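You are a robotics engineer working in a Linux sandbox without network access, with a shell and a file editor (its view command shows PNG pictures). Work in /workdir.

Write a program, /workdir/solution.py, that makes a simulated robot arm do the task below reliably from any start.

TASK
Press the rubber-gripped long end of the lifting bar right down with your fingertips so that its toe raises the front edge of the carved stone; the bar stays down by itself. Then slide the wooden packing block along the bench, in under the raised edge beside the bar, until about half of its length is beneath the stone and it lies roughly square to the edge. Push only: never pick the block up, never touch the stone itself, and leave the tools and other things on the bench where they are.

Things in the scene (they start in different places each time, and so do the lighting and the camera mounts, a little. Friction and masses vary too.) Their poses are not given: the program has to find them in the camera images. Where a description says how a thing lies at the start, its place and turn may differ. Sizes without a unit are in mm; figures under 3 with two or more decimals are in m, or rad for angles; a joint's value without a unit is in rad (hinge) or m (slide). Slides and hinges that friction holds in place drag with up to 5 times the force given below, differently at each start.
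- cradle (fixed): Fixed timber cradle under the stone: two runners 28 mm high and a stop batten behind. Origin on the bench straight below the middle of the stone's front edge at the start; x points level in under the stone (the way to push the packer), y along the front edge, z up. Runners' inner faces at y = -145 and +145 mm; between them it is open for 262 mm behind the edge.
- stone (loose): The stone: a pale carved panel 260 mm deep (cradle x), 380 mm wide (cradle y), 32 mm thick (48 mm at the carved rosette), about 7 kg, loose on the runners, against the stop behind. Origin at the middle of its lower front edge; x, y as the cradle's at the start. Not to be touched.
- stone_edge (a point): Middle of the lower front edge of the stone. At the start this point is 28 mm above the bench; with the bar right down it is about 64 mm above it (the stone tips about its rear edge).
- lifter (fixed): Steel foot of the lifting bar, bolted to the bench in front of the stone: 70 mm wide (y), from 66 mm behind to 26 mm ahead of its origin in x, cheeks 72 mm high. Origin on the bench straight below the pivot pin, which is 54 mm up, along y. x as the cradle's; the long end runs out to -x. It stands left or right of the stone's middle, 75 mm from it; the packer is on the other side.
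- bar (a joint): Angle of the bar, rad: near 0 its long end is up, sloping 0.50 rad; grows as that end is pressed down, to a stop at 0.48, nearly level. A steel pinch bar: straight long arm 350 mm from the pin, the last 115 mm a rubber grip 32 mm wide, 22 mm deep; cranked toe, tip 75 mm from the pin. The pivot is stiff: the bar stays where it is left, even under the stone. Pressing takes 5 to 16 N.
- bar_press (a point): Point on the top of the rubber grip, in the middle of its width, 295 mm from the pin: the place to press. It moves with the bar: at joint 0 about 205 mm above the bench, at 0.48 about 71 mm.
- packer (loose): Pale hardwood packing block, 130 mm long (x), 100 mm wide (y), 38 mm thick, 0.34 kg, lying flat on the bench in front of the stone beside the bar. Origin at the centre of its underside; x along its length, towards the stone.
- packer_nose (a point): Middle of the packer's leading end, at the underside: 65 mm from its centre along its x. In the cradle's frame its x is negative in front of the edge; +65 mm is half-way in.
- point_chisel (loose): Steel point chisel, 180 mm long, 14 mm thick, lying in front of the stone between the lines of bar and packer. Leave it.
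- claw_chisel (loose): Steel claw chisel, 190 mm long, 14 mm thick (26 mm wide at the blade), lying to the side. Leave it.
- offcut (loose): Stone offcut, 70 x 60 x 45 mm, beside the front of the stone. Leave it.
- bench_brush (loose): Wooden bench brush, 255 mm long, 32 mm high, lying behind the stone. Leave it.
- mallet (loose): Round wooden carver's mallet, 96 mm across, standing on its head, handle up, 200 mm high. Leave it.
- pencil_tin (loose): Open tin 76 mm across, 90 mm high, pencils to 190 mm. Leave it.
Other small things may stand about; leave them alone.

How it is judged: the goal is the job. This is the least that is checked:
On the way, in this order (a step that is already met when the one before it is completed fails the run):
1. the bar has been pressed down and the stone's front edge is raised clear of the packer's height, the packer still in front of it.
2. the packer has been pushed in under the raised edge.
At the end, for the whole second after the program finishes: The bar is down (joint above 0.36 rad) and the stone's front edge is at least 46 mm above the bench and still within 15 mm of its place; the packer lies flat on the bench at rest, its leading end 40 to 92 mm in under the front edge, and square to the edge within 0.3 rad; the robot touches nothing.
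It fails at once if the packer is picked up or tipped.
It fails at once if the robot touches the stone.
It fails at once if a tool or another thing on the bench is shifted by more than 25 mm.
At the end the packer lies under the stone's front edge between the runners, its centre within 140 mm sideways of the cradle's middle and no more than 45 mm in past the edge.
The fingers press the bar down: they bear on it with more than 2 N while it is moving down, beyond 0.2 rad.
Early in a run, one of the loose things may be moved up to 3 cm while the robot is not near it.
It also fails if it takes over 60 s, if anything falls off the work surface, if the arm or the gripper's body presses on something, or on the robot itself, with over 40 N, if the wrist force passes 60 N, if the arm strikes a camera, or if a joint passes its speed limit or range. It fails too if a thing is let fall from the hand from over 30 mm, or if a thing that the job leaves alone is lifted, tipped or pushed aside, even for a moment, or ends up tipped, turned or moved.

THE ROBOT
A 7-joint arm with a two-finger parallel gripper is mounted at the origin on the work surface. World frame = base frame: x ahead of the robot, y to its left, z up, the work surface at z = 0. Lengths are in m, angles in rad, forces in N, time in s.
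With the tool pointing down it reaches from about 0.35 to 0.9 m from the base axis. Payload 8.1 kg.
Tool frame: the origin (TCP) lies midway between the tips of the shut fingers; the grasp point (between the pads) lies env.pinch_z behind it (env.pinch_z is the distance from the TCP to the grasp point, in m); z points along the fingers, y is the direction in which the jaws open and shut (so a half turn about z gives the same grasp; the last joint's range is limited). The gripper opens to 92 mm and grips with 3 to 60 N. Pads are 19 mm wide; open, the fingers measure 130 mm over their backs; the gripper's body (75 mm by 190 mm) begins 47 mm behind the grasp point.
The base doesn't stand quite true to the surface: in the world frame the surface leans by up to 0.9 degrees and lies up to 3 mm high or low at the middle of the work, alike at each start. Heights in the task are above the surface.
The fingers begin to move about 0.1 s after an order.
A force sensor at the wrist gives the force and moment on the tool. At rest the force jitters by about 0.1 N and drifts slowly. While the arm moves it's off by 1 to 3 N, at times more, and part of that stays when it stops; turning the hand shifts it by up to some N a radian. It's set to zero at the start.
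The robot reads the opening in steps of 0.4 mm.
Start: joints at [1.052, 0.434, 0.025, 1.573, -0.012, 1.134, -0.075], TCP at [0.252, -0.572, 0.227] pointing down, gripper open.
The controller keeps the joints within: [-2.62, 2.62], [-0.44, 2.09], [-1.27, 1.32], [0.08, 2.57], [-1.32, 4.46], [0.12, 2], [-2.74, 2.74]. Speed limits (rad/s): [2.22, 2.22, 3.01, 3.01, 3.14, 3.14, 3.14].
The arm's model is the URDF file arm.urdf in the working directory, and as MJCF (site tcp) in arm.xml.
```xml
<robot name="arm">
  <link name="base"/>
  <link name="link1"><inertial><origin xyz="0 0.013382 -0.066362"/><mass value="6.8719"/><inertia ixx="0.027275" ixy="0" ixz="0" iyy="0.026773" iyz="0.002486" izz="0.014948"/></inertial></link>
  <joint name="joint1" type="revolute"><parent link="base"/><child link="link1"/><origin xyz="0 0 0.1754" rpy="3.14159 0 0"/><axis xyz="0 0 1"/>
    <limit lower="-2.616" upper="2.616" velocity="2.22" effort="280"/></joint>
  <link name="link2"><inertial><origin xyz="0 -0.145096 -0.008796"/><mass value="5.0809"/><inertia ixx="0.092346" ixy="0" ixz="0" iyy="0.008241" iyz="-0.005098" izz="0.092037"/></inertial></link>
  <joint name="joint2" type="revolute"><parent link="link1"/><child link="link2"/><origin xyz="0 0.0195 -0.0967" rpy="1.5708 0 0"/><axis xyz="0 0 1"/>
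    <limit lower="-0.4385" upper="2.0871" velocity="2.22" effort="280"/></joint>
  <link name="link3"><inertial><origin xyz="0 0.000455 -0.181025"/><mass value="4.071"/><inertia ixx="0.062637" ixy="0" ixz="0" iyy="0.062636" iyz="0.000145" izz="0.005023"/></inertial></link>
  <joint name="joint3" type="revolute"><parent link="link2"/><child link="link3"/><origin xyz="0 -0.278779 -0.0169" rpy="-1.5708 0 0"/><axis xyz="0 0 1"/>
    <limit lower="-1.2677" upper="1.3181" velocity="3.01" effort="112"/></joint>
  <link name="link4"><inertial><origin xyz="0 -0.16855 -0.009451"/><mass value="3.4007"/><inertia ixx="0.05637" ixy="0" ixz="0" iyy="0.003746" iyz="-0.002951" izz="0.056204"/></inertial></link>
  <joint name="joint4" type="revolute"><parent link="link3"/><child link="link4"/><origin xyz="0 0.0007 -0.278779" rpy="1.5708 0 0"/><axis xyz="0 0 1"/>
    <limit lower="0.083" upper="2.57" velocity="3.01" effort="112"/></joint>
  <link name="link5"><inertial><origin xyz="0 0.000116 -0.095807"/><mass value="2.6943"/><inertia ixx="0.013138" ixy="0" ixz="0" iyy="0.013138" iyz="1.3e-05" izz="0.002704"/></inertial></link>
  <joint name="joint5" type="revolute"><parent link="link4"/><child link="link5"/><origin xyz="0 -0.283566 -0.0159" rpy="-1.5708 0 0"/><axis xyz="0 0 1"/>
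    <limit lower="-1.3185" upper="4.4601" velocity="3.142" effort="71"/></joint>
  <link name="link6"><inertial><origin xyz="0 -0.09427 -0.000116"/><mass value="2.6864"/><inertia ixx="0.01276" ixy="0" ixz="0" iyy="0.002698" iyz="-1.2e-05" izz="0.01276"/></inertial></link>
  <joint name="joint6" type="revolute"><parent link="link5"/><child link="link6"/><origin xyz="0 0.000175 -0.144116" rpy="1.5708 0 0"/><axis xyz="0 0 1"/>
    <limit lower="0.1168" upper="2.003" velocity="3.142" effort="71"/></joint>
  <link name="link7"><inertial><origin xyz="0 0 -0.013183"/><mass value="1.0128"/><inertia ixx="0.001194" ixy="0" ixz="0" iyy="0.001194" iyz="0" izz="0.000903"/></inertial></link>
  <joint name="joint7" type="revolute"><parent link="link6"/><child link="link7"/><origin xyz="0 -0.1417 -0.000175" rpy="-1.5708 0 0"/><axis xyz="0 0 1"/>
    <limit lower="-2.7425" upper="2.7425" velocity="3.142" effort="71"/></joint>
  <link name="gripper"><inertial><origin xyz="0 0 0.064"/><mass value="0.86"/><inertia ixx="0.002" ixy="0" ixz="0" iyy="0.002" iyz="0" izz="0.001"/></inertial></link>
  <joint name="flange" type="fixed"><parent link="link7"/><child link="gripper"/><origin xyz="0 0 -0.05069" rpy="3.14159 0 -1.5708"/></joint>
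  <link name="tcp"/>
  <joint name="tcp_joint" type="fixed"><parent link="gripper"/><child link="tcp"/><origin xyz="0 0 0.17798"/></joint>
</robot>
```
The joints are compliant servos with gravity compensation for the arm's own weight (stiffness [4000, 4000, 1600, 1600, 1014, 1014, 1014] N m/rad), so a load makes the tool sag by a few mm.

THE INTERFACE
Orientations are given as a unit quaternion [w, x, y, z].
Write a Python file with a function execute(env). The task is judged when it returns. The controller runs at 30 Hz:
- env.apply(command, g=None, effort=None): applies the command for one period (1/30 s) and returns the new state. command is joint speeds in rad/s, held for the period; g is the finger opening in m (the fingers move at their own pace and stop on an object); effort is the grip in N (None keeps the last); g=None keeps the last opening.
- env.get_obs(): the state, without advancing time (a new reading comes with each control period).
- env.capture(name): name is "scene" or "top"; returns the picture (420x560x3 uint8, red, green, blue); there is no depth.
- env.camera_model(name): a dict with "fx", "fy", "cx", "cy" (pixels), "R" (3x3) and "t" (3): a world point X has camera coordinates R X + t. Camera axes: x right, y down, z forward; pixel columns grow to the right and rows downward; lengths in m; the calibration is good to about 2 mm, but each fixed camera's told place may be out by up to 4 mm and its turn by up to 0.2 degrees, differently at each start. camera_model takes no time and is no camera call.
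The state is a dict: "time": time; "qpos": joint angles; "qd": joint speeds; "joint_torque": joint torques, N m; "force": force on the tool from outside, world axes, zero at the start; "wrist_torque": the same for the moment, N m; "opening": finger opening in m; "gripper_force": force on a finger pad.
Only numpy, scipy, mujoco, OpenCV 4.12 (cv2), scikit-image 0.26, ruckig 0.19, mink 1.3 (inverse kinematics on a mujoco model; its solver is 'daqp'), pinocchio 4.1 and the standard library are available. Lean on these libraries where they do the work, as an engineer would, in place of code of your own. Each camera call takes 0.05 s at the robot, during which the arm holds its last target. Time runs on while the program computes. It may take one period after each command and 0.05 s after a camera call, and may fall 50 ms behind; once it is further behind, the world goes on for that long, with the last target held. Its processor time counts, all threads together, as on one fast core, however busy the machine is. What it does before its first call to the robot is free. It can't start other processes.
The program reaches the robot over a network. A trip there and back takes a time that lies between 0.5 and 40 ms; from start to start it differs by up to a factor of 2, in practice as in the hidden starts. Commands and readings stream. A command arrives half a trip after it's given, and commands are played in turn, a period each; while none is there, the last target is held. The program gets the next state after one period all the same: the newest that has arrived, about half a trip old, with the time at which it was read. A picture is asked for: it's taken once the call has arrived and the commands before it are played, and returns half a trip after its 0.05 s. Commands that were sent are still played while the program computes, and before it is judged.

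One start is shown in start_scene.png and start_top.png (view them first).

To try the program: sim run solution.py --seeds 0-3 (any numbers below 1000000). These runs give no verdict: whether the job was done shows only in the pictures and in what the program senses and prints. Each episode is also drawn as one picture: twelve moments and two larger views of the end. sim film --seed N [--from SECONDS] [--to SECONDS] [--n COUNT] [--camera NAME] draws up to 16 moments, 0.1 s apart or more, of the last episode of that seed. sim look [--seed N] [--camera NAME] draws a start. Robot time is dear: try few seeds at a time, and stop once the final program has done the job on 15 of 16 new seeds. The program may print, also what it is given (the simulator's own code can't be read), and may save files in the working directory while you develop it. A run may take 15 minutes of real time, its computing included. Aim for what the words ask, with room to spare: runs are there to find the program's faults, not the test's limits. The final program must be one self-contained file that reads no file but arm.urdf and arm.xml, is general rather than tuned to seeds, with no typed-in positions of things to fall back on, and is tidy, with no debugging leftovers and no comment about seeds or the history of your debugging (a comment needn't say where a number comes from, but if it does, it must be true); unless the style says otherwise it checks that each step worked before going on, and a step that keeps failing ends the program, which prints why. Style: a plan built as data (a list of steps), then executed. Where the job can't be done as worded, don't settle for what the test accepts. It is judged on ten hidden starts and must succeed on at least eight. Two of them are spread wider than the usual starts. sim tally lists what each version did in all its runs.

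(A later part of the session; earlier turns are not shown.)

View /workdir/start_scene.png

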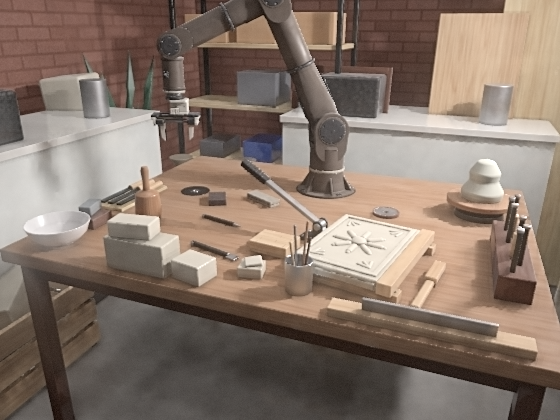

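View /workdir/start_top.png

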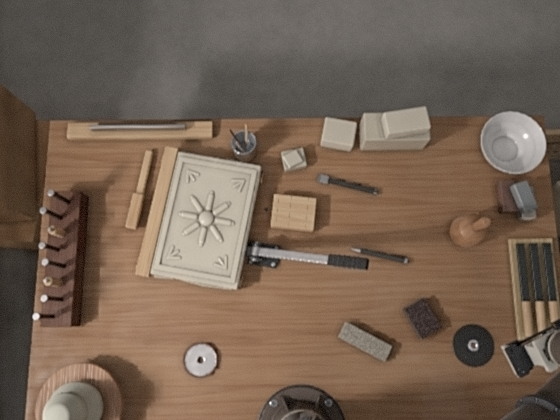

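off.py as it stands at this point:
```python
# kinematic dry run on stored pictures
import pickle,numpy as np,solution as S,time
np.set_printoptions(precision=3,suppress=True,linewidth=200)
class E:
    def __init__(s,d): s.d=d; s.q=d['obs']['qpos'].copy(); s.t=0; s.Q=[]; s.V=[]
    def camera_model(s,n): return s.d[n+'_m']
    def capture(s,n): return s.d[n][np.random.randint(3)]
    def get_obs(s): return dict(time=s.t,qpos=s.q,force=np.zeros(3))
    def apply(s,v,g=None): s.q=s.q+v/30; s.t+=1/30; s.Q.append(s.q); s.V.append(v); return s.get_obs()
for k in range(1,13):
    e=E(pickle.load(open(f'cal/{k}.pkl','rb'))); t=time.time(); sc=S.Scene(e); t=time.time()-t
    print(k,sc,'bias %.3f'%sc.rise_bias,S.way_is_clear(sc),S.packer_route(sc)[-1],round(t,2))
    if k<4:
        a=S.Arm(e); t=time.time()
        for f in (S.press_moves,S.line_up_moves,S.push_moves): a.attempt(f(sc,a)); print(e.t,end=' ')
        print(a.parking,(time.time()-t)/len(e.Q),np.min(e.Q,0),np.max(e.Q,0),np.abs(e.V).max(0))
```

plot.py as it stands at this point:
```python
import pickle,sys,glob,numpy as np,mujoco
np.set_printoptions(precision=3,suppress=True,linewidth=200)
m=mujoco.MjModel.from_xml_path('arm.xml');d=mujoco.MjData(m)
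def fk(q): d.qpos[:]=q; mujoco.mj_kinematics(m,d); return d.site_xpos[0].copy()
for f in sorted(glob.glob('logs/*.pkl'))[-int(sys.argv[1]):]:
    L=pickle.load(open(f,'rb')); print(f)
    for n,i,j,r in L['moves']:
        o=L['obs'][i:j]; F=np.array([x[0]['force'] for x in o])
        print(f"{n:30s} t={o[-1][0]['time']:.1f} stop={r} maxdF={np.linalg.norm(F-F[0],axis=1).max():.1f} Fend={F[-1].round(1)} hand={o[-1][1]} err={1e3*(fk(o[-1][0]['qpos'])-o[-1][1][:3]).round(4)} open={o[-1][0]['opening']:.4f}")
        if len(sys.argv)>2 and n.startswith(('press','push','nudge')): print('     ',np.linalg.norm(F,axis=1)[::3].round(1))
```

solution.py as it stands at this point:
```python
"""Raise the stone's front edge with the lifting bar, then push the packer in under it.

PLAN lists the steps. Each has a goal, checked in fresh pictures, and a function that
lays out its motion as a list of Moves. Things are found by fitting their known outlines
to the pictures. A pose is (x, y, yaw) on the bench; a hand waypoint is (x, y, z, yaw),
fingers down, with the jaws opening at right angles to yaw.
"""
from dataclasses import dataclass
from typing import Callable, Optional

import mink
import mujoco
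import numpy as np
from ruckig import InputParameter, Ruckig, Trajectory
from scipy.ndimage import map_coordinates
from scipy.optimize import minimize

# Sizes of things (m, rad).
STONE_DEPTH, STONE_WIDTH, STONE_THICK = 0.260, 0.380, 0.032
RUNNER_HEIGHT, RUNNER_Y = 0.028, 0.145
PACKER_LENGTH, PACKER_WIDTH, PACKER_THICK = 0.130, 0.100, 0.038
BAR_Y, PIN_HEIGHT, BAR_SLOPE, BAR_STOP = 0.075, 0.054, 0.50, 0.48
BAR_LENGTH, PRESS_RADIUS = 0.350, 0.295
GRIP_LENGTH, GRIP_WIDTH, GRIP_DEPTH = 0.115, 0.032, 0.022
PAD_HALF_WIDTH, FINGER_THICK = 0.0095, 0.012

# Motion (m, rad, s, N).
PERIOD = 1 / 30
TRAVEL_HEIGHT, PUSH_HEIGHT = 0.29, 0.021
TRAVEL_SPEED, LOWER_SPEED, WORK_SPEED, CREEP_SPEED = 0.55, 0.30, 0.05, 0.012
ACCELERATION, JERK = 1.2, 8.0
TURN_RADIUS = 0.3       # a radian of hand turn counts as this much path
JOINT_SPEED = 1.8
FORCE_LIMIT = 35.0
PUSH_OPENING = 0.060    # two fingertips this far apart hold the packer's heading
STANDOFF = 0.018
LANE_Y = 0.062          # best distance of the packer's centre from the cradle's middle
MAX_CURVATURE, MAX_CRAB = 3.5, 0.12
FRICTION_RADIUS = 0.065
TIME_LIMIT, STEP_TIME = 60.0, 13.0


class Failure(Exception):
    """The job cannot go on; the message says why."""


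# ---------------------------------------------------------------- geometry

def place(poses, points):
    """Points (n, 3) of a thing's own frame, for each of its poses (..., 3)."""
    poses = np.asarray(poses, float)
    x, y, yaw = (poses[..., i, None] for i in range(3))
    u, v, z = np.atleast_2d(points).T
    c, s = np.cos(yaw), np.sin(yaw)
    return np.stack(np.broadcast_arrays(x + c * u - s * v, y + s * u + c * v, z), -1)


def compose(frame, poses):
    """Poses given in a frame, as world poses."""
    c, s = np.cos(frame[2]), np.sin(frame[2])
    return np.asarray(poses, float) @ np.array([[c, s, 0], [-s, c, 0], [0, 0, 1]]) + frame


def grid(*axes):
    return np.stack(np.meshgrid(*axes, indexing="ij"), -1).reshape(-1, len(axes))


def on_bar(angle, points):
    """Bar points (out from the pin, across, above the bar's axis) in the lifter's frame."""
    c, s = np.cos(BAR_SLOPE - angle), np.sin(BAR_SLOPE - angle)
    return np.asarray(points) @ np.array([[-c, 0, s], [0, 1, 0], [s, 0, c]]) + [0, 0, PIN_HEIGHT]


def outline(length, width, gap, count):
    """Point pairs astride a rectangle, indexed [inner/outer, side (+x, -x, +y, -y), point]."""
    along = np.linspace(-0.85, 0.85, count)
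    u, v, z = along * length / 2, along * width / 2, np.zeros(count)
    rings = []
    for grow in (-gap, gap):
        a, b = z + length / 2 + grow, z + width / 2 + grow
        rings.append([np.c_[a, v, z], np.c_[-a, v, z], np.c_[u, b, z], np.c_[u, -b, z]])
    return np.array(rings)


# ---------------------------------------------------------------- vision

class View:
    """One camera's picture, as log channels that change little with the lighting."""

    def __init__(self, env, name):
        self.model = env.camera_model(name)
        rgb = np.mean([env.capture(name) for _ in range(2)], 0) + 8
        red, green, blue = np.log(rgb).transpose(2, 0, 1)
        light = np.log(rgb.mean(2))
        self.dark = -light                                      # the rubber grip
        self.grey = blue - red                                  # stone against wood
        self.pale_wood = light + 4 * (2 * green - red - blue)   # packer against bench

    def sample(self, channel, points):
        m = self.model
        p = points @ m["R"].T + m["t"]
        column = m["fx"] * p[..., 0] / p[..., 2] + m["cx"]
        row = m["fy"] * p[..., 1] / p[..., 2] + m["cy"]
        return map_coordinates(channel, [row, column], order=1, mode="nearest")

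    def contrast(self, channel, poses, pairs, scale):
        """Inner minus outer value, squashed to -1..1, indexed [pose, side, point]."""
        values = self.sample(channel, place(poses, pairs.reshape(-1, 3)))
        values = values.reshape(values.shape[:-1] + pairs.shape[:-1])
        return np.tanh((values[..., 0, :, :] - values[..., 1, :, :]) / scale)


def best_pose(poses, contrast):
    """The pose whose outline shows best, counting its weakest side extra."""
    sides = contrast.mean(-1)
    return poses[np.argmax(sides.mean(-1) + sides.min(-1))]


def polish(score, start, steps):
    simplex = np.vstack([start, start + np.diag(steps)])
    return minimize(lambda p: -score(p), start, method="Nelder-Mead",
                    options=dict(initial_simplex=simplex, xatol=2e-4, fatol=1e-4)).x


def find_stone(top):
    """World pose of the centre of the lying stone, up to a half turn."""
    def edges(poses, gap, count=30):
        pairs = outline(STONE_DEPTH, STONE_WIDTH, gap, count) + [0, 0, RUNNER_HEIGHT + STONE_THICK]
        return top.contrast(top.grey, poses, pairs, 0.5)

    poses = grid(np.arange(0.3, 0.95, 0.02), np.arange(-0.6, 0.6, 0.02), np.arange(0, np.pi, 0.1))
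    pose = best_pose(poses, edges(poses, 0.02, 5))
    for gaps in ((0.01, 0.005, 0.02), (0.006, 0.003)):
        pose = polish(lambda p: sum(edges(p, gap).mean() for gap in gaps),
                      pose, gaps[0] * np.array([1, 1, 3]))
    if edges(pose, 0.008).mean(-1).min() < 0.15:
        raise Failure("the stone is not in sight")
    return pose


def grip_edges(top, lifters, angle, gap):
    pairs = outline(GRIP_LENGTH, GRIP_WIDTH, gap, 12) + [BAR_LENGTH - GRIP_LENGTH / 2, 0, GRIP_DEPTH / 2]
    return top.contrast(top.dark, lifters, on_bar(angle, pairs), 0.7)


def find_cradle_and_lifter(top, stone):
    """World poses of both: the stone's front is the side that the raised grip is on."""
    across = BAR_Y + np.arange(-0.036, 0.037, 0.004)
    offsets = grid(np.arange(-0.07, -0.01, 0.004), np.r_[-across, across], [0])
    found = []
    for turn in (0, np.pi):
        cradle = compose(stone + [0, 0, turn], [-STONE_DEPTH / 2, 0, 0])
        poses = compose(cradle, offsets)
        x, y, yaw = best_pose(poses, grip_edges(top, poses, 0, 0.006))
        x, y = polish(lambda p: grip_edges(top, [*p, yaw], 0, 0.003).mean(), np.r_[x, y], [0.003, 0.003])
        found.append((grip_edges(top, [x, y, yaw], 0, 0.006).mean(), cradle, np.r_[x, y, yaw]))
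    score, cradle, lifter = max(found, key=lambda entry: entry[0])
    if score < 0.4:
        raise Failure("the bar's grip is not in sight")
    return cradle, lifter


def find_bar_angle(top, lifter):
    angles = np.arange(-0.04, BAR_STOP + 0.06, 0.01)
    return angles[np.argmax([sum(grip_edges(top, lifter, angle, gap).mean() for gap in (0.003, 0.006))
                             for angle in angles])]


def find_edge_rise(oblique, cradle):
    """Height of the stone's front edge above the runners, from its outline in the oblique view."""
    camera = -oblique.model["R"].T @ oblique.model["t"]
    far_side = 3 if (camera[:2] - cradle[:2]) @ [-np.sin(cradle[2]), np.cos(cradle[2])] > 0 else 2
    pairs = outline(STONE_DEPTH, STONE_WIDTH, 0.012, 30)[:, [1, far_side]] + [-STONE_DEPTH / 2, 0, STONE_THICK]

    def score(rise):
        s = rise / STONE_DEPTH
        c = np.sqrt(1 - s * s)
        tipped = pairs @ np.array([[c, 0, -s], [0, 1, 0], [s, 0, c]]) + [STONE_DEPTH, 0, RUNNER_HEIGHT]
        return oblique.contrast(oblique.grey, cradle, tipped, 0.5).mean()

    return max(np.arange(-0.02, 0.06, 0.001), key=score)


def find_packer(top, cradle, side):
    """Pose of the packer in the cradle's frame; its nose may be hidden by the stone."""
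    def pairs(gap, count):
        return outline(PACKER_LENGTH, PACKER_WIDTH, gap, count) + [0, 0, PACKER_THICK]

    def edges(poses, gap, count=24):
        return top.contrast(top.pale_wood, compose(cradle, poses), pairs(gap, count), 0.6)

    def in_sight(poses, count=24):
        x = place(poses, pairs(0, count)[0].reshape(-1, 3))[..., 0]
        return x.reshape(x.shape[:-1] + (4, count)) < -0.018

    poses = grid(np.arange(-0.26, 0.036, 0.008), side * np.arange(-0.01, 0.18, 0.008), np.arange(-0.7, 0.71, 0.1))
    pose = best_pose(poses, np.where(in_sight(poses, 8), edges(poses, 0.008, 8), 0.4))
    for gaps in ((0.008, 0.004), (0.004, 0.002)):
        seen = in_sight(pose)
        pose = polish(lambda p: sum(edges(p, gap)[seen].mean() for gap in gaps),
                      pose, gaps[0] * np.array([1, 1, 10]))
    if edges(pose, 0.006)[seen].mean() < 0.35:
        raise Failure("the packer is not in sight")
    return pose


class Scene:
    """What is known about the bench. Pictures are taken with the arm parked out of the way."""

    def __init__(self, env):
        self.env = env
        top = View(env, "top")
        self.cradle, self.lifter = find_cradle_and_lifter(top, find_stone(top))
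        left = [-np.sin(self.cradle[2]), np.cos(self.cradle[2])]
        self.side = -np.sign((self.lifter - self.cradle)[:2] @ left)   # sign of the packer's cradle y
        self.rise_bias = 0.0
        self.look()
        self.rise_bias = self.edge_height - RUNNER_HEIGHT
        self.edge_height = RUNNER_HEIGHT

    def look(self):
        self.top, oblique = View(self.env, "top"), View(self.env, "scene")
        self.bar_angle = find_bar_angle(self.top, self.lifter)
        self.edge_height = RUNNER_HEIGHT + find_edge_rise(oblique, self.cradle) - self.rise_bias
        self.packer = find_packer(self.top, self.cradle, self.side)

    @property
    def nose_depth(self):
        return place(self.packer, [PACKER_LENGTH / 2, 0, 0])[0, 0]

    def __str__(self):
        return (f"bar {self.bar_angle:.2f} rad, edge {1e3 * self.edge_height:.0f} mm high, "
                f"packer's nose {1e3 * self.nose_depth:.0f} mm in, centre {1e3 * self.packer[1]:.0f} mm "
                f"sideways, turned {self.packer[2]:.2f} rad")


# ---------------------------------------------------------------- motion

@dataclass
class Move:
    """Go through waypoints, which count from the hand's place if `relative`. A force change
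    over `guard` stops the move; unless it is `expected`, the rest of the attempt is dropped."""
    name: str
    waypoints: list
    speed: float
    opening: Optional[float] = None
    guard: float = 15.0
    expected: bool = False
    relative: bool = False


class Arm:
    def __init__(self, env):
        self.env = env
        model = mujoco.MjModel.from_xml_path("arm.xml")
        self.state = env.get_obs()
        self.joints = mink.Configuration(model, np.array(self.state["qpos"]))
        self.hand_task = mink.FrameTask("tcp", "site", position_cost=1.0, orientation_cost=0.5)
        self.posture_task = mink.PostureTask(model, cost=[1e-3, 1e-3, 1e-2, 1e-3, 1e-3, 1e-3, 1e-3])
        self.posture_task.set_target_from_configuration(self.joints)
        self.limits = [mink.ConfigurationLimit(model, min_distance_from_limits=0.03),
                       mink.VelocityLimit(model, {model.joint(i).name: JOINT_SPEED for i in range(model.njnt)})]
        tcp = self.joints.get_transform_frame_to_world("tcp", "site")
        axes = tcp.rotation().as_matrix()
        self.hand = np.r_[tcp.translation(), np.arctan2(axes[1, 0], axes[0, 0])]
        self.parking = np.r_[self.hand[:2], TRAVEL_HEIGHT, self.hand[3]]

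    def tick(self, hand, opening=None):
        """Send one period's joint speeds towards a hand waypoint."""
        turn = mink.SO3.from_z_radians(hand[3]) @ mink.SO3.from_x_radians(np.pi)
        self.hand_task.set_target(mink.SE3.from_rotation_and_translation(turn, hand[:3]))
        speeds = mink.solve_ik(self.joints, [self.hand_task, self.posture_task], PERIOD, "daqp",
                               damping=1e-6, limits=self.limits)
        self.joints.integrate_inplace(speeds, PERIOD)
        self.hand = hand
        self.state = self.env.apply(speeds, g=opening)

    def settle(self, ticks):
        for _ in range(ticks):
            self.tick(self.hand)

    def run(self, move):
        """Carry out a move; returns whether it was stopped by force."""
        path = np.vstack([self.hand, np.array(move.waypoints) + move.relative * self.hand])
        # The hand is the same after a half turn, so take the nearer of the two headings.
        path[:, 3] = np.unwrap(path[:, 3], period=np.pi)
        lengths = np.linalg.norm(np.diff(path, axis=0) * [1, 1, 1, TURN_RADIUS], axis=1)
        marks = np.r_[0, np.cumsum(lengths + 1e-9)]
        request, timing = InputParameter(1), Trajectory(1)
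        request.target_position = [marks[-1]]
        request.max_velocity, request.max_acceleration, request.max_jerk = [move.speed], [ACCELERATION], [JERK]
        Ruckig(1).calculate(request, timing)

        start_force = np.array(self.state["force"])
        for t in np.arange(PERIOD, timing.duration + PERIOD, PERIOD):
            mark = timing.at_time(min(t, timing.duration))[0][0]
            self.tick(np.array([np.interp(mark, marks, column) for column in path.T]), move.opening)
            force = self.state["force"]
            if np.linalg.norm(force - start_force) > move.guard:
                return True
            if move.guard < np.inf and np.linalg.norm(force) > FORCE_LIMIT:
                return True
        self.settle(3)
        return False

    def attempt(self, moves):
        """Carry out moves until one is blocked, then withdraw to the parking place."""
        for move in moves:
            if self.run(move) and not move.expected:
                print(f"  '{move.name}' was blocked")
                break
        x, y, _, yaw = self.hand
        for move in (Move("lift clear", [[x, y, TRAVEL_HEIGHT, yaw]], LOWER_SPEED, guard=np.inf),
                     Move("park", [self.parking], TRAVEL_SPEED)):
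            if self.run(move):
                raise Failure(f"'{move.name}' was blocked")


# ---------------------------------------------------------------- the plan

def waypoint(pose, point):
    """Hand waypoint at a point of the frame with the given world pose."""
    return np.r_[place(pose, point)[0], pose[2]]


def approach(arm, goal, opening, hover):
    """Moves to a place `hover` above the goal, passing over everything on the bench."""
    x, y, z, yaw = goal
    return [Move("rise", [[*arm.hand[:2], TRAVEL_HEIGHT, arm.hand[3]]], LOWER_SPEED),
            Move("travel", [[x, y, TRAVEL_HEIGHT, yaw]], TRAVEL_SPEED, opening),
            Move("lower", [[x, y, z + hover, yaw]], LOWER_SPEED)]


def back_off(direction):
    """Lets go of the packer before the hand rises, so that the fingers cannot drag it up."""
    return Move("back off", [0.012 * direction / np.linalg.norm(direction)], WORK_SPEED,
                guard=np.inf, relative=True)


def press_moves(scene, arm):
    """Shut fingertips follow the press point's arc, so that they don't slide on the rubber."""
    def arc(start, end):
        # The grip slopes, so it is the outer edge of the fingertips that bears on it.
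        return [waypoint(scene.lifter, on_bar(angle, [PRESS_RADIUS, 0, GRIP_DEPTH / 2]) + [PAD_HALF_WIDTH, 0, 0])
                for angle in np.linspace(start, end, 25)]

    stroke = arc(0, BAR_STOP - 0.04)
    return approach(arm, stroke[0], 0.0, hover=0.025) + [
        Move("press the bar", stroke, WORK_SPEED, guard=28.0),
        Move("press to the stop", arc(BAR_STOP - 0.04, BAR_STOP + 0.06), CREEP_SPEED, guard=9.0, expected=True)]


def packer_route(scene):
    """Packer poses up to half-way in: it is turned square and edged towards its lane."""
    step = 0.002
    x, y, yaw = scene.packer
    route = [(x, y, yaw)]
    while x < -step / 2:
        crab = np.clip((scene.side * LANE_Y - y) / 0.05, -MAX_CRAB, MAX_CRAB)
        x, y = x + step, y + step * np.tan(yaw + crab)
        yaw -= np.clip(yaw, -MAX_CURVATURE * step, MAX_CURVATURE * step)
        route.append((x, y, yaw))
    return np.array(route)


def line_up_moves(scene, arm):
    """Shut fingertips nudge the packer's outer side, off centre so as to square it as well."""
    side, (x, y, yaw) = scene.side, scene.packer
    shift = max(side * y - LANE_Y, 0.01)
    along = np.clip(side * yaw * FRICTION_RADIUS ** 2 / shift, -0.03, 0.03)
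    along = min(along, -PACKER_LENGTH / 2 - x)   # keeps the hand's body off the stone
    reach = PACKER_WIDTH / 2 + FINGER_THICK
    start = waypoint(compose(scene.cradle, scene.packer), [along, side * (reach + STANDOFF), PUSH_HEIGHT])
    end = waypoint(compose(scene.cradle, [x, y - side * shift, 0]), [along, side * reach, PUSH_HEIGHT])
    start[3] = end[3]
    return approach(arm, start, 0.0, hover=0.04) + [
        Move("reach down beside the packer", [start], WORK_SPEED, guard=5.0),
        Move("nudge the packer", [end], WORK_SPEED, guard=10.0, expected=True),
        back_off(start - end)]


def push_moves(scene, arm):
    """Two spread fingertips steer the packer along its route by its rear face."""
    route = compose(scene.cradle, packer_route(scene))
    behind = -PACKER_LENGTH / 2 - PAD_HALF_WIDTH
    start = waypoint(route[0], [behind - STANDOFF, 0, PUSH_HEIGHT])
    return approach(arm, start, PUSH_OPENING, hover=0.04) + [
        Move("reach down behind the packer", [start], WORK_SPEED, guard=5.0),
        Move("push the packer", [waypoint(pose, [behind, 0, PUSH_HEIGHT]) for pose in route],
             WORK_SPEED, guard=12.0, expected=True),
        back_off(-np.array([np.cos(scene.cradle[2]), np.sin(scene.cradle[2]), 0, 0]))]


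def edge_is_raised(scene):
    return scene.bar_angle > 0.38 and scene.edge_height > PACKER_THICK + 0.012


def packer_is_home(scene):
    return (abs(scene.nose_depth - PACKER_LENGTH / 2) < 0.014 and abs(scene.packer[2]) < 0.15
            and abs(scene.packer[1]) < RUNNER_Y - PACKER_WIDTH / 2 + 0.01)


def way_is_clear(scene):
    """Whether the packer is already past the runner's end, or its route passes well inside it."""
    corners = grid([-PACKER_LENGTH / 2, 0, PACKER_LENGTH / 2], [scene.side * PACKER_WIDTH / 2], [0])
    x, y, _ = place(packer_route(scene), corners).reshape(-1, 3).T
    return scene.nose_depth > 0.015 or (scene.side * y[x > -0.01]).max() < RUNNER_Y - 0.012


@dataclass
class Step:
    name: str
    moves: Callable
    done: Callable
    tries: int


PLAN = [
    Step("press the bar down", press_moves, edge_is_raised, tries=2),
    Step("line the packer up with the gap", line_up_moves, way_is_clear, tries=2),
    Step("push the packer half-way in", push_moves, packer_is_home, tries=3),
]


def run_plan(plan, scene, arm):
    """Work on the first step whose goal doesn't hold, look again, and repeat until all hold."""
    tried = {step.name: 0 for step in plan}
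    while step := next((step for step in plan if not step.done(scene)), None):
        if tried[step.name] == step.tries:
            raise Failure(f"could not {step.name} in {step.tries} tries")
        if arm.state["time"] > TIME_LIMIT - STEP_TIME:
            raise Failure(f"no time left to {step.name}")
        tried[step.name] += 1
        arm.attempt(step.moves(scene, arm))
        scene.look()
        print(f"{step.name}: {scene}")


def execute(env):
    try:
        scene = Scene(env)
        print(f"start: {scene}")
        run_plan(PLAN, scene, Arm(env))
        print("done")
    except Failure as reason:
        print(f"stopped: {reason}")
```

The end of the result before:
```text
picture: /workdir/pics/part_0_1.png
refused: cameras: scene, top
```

```bash
cd /workdir; python3 - <<'E'
s=open('solution.py').read()
a=s.index("def find_bar_angle"); b=s.index("def find_edge_rise")
s=s[:a]+'''def find_bar_angle(top, oblique, lifter):
    """Matches the grip's top face from above and its profile in the oblique view."""
    profile = outline(GRIP_LENGTH, GRIP_WIDTH, 0.01, 12)[:, 2:, :, [0, 2, 1]] + [BAR_LENGTH - GRIP_LENGTH / 2, 0, 0]

    def score(angle):
        return (grip_edges(top, lifter, angle, 0.006).mean()
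                + oblique.contrast(oblique.dark, lifter, on_bar(angle, profile), 0.7).mean())

    return max(np.arange(-0.06, BAR_STOP + 0.08, 0.01), key=score)


'''+s[b:]
s=s.replace("""        self.top, oblique = View(self.env, "top"), View(self.env, "scene")
        self.bar_angle = find_bar_angle(self.top, self.lifter)""","""        self.top, oblique = View(self.env, "top"), View(self.env, "scene")
        self.bar_angle = find_bar_angle(self.top, oblique, self.lifter)""")
s=s.replace('''A force change
    over `guard` stops the move; unless it is `expected`, the rest of the attempt is dropped."""''','''The move stops
    if the force changes by `guard`, from its start or else `from_peak` of the move before.
    Unless that stop is `expected`, the rest of the attempt is dropped."""''')
s=s.replace("    expected: bool = False\n","    from_peak: bool = False\n    expected: bool = False\n")
a=s.index("        start_force ="); b=s.index("        self.settle(3)")
s=s[:a]+'''        start_force, last_peak, self.peak_force = np.array(self.state["force"]), self.peak_force, 0.0
        for t in np.arange(PERIOD, timing.duration + PERIOD, PERIOD):
            mark = timing.at_time(min(t, timing.duration))[0][0]
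            self.tick(np.array([np.interp(mark, marks, column) for column in path.T]), move.opening)
            force = np.linalg.norm(self.state["force"])
            self.peak_force = max(self.peak_force, force)
            change = force - last_peak if move.from_peak else np.linalg.norm(self.state["force"] - start_force)
            if change > move.guard:
                return True
'''+s[b:]
s=s.replace("FORCE_LIMIT = 35.0\n","")
s=s.replace("        self.parking =","        self.peak_force = 0.0\n        self.parking =")
s=s.replace("BAR_STOP - 0.04","BAR_STOP - 0.05").replace("guard=28.0","guard=40.0").replace("CREEP_SPEED, guard=9.0, expected=True","CREEP_SPEED,\n             guard=6.0, from_peak=True, expected=True")
s=s.replace("0.05, 0.012\nACC","0.05, 0.010\nACC")
open('solution.py','w').write(s)
E
python3 off.py | grep bar; cat solution.py rec_tail.py > dev.py; sim run dev.py --seeds 2-6; python3 plot.py 5 v | grep -A1 -E "^(press|push|reach)" | cut -c1-260
```

```text
1 bar 0.03 rad, edge 28 mm high, packer's nose -55 mm in, centre -72 mm sideways, turned 0.10 rad bias -0.007 True [ 0.    -0.063  0.   ] 0.56
2 bar 0.01 rad, edge 28 mm high, packer's nose -42 mm in, centre 72 mm sideways, turned -0.07 rad bias 0.003 True [-0.     0.063  0.   ] 0.4
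3 bar 0.06 rad, edge 28 mm high, packer's nose -45 mm in, centre 71 mm sideways, turned -0.20 rad bias -0.001 True [-0.001  0.062  0.   ] 0.39
4 bar 0.01 rad, edge 28 mm high, packer's nose -30 mm in, centre -73 mm sideways, turned 0.08 rad bias 0.010 True [-0.001 -0.064  0.   ] 0.4
5 bar 0.02 rad, edge 28 mm high, packer's nose -49 mm in, centre 85 mm sideways, turned 0.02 rad bias 0.001 True [-0.     0.072  0.   ] 0.39
6 bar 0.07 rad, edge 28 mm high, packer's nose -63 mm in, centre 70 mm sideways, turned 0.05 rad bias 0.003 True [-0.     0.063  0.   ] 0.48
7 bar 0.03 rad, edge 28 mm high, packer's nose -37 mm in, centre -79 mm sideways, turned -0.11 rad bias 0.004 True [ 0.001 -0.068  0.   ] 0.38
8 bar 0.03 rad, edge 28 mm high, packer's nose -47 mm in, centre 76 mm sideways, turned 0.16 rad bias -0.004 True [0.001 0.066 0.   ] 0.37
9 bar 0.04 rad, edge 28 mm high, packer's nose -41 mm in, centre 67 mm sideways, turned -0.09 rad bias 0.002 True [0.    0.062 0.   ] 0.38
10 bar 0.04 rad, edge 28 mm high, packer's nose -40 mm in, centre -71 mm sideways, turned -0.11 rad bias -0.004 True [-0.    -0.064  0.   ] 0.36
11 bar 0.04 rad, edge 28 mm high, packer's nose -50 mm in, centre -81 mm sideways, turned 0.19 rad bias -0.001 True [ 0.    -0.064  0.   ] 0.42
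12 bar 0.05 rad, edge 28 mm high, packer's nose -31 mm in, centre -76 mm sideways, turned 0.07 rad bias -0.008 True [ 0.    -0.065  0.   ] 0.48
seed 2: ran (25.61 s, 0.92 s of it while the program computed)
  peaks (forces smoothed over 0.04 s; joint_speed as a share of its limit): {'wrist_N': 18.87, 'joint_speed': 0.5}
  printed:
    start: bar 0.02 rad, edge 28 mm high, packer's nose -42 mm in, centre 72 mm sideways, turned -0.07 rad
    press the bar down: bar 0.51 rad, edge 67 mm high, packer's nose -42 mm in, centre 72 mm sideways, turned -0.07 rad
    push the packer half-way in: bar 0.51 rad, edge 67 mm high, packer's nose 66 mm in, centre 63 mm sideways, turned 0.01 rad
    done
seed 3: ran (25.14 s, 0.78 s of it while the program computed)
  peaks (forces smoothed over 0.04 s; joint_speed as a share of its limit): {'wrist_N': 22.78, 'joint_speed': 0.44}
  printed:
    start: bar 0.06 rad, edge 28 mm high, packer's nose -45 mm in, centre 71 mm sideways, turned -0.20 rad
    press the bar down: bar 0.51 rad, edge 64 mm high, packer's nose -46 mm in, centre 71 mm sideways, turned -0.21 rad
    push the packer half-way in: bar 0.51 rad, edge 64 mm high, packer's nose 64 mm in, centre 64 mm sideways, turned 0.01 rad
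    done
seed 4: ran (24.87 s, 0.85 s of it while the program computed)
  peaks (forces smoothed over 0.04 s; joint_speed as a share of its limit): {'wrist_N': 24.69, 'joint_speed': 0.46}
  printed:
    start: bar 0.01 rad, edge 28 mm high, packer's nose -30 mm in, centre -73 mm sideways, turned 0.08 rad
    press the bar down: bar 0.47 rad, edge 65 mm high, packer's nose -31 mm in, centre -73 mm sideways, turned 0.08 rad
    push the packer half-way in: bar 0.47 rad, edge 65 mm high, packer's nose 68 mm in, centre -64 mm sideways, turned -0.02 rad
    done
seed 5: ran (25.63 s, 0.88 s of it while the program computed)
  peaks (forces smoothed over 0.04 s; joint_speed as a share of its limit): {'wrist_N': 18.95, 'joint_speed': 0.49}
  printed:
    start: bar 0.02 rad, edge 28 mm high, packer's nose -49 mm in, centre 85 mm sideways, turned 0.02 rad
    press the bar down: bar 0.51 rad, edge 66 mm high, packer's nose -49 mm in, centre 85 mm sideways, turned 0.02 rad
    push the packer half-way in: bar 0.51 rad, edge 66 mm high, packer's nose 65 mm in, centre 71 mm sideways, turned 0.01 rad
    done
seed 6: ran (24.92 s, 0.7 s of it while the program computed)
  peaks (forces smoothed over 0.04 s; joint_speed as a share of its limit): {'wrist_N': 17.06, 'joint_speed': 0.47}
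  printed:
    start: bar 0.07 rad, edge 28 mm high, packer's nose -64 mm in, centre 70 mm sideways, turned 0.06 rad
    press the bar down: bar 0.50 rad, edge 66 mm high, packer's nose -65 mm in, centre 70 mm sideways, turned 0.06 rad
    push the packer half-way in: bar 0.50 rad, edge 65 mm high, packer's nose 66 mm in, centre 64 mm sideways, turned 0.01 rad
    done
seed 2 drawn, picture: /workdir/pics/film_19_2.png
seed 3 drawn, picture: /workdir/pics/film_19_3.png
seed 4 drawn, picture: /workdir/pics/film_19_4.png
seed 5 drawn, picture: /workdir/pics/film_19_5.png
seed 6 drawn, picture: /workdir/pics/film_19_6.png
5 run
press the bar                  t=7.4 stop=False maxdF=14.1 Fend=[-1.5  1.4  4.9] hand=[ 0.387 -0.187  0.086  1.395] err=[-0.6  0.3  0.1] open=0.0004
      [ 1.3  1.6  1.7  1.1  1.3  1.3  3.9  4.   3.4 12.  12.5 12.2 12.7 13.2 12.7 13.2 13.3 13.6 13.1 13.1 13.  13.3 13.4 13.  12.9 13.  12.6 12.5 12.9 12.7 12.6 12.2  7.1]
press to the stop              t=8.8 stop=True maxdF=25.3 Fend=[-7.6  3.8 30. ] hand=[ 0.387 -0.188  0.071  1.395] err=[-0.8  0.4  0.5] open=0.0004
      [ 5.9 12.4 12.5 12.4 12.2 12.1 12.4 12.1 12.3 12.6 12.5 12.7 12.1 12.3 17.8]
--
reach down behind the packer   t=16.4 stop=False maxdF=1.3 Fend=[ 1.  -0.7  0.2] hand=[ 0.564 -0.082  0.021  1.477] err=[ 0.   0.  -0.2] open=0.0601
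push the packer                t=19.2 stop=False maxdF=1.9 Fend=[ 1.1 -0.4 -0. ] hand=[0.567 0.033 0.021 1.395] err=[0.2 0.3 0. ] open=0.0601
      [1.2 1.8 1.7 1.6 1.6 2.1 2.  1.9 2.4 1.9 2.8 1.8 2.6 2.5 2.  1.8 2.2 2.1 2.5 2.8 1.5 1.6 1.4 1.6 2.1 2.1 1.5 1.3]
--
press the bar                  t=7.6 stop=False maxdF=15.4 Fend=[-4.7  2.7  7.2] hand=[ 0.617 -0.203  0.086  1.397] err=[-0.6  0.6  0.5] open=0.0004
      [ 0.5  1.3  0.6  0.3  0.5  0.7  4.4  3.4  3.1  9.2 13.8 13.5 13.9 14.4 14.3 14.6 14.6 15.6 15.  14.7 15.2 15.2 14.6 14.5 14.7 15.1 15.1 15.1 15.1 15.3 15.2 13.7  9.8]
press to the stop              t=9.3 stop=True maxdF=13.2 Fend=[-8.9  3.8 20.7] hand=[ 0.617 -0.204  0.069  1.397] err=[-0.8  0.5  0.9] open=0.0004
      [ 9.9 14.5 14.7 14.8 14.8 14.8 14.8 14.8 14.3 14.4 14.5 14.3 14.8 14.5 14.7 14.5 14.6]
--
reach down behind the packer   t=17.1 stop=False maxdF=0.9 Fend=[0.2 0.3 0.2] hand=[ 0.488 -0.055  0.021  1.33 ] err=[ 0.1  0.  -0.1] open=0.0601
push the packer                t=20.0 stop=False maxdF=2.0 Fend=[-0.1  0.2 -0.3] hand=[0.524 0.064 0.021 1.397] err=[0.3 0.4 0.1] open=0.0601
      [0.4 0.7 0.7 0.8 0.8 0.6 1.1 0.4 0.7 0.7 0.5 0.7 0.4 0.6 1.1 0.8 0.4 0.3 0.9 1.1 0.5 0.4 0.6 1.2 0.9 0.9 0.9 0.5 0.6 0.3]
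--
press the bar                  t=7.4 stop=False maxdF=16.3 Fend=[-5.8  4.7  7.4] hand=[ 0.59  -0.358  0.086  1.559] err=[-0.8  1.2  0.4] open=0.0004
      [ 0.8  0.4  0.2  1.   0.7  0.3  0.5  2.9  3.6 13.9 14.1 14.6 13.9 14.6 15.  15.3 16.  15.6 16.4 16.3 16.1 16.2 16.4 16.  16.2 16.8 16.5 16.  15.8 15.8 16.2 15.  11. ]
press to the stop              t=9.0 stop=True maxdF=15.8 Fend=[-11.    7.8  23.2] hand=[ 0.59  -0.359  0.069  1.559] err=[-1.   1.3  1.1] open=0.0004
      [11.4 16.  16.  16.1 16.2 16.3 16.3 16.3 16.  16.4 16.4 16.1 16.2 16.4 16.5 16.3 16.8]
--
reach down behind the packer   t=16.4 stop=False maxdF=1.2 Fend=[-0.4 -0.1 -0.2] hand=[ 0.43  -0.232  0.021  1.348] err=[ 0.1 -0.  -0.1] open=0.0601
push the packer                t=19.8 stop=False maxdF=2.7 Fend=[-0.4 -0.4 -0.3] hand=[ 0.46  -0.107  0.021  1.559] err=[0.3 0.2 0.1] open=0.0601
      [0.5 1.  0.9 0.6 0.6 1.5 1.6 0.6 1.3 2.  1.6 1.6 1.4 0.8 1.2 1.7 1.5 1.3 1.7 1.1 1.2 1.  1.5 1.3 1.4 1.3 1.2 1.5 2.  1.5 1.8 1.9 1.  0.4 0.7]
--
press the bar                  t=7.6 stop=False maxdF=15.2 Fend=[-5.1  2.3  7.1] hand=[ 0.627 -0.211  0.086  1.46 ] err=[-0.7  0.9  0.4] open=0.0004
      [ 1.2  1.1  1.   0.5  0.8  1.1  0.9  3.   3.1 12.3 13.1 12.9 13.2 12.7 14.3 14.8 14.6 14.3 14.  14.7 14.6 14.5 14.2 14.2 15.2 14.8 14.4 14.3 14.9 15.  15.3 13.8  9.7]
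press to the stop              t=9.3 stop=True maxdF=13.8 Fend=[-9.4  3.8 20.9] hand=[ 0.627 -0.212  0.069  1.46 ] err=[-0.9  0.9  0.9] open=0.0004
      [ 9.8 14.6 14.5 14.4 14.5 14.6 14.6 14.6 14.4 14.6 14.7 14.6 15.1 14.8 14.9 15.2 15. ]
--
reach down behind the packer   t=17.1 stop=False maxdF=1.0 Fend=[-0.5 -1.   0.2] hand=[ 0.492 -0.079  0.021  1.478] err=[ 0.1  0.  -0.1] open=0.0601
push the packer                t=20.0 stop=False maxdF=1.8 Fend=[-0.5 -1.3  0. ] hand=[0.518 0.05  0.021 1.46 ] err=[0.3 0.3 0.1] open=0.0601
      [1.2 1.3 1.5 1.2 1.2 1.9 2.3 1.7 2.3 1.8 1.5 2.  1.8 1.9 2.2 1.5 1.3 1.7 1.6 1.6 1.9 1.4 1.8 1.8 2.  1.5 1.3 1.1 1.3 1.2]
--
press the bar                  t=7.2 stop=False maxdF=14.2 Fend=[-6.1  2.5  6.1] hand=[ 0.561 -0.348  0.086  1.493] err=[-0.8  0.6  0.2] open=0.0004
      [ 1.7  1.7  2.1  1.7  1.7  1.7  1.6  2.3  4.2 12.  12.4 12.5 12.5 13.4 13.4 13.5 14.3 14.1 14.  14.4 14.  14.  14.6 14.8 14.1 14.2 14.  13.7 14.2 14.5 13.9 13.4  9.8]
press to the stop              t=8.8 stop=True maxdF=12.6 Fend=[-9.3  4.8 18.8] hand=[ 0.561 -0.349  0.07   1.493] err=[-1.   0.6  0.7] open=0.0004
      [ 9.6 14.4 14.3 14.  14.1 14.3 14.1 14.1 14.  14.4 14.3 14.  14.2 14.3 14.3 14.8]
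--
reach down behind the packer   t=16.1 stop=False maxdF=1.0 Fend=[-1.8 -0.4  0.4] hand=[ 0.434 -0.237  0.021  1.554] err=[ 0.1 -0.  -0.1] open=0.0601
push the packer                t=19.5 stop=False maxdF=1.8 Fend=[-1.7 -0.3  0.2] hand=[ 0.447 -0.09   0.021  1.493] err=[0.4 0.2 0.1] open=0.0601
      [2.  1.9 1.9 1.5 1.  2.  2.1 1.6 2.1 2.5 1.9 2.  2.2 2.3 1.8 2.4 1.6 1.9 2.3 1.8 2.1 2.5 2.4 1.8 1.8 1.9 1.8 2.3 2.  2.  2.5 2.4 1.7 1.6]
```

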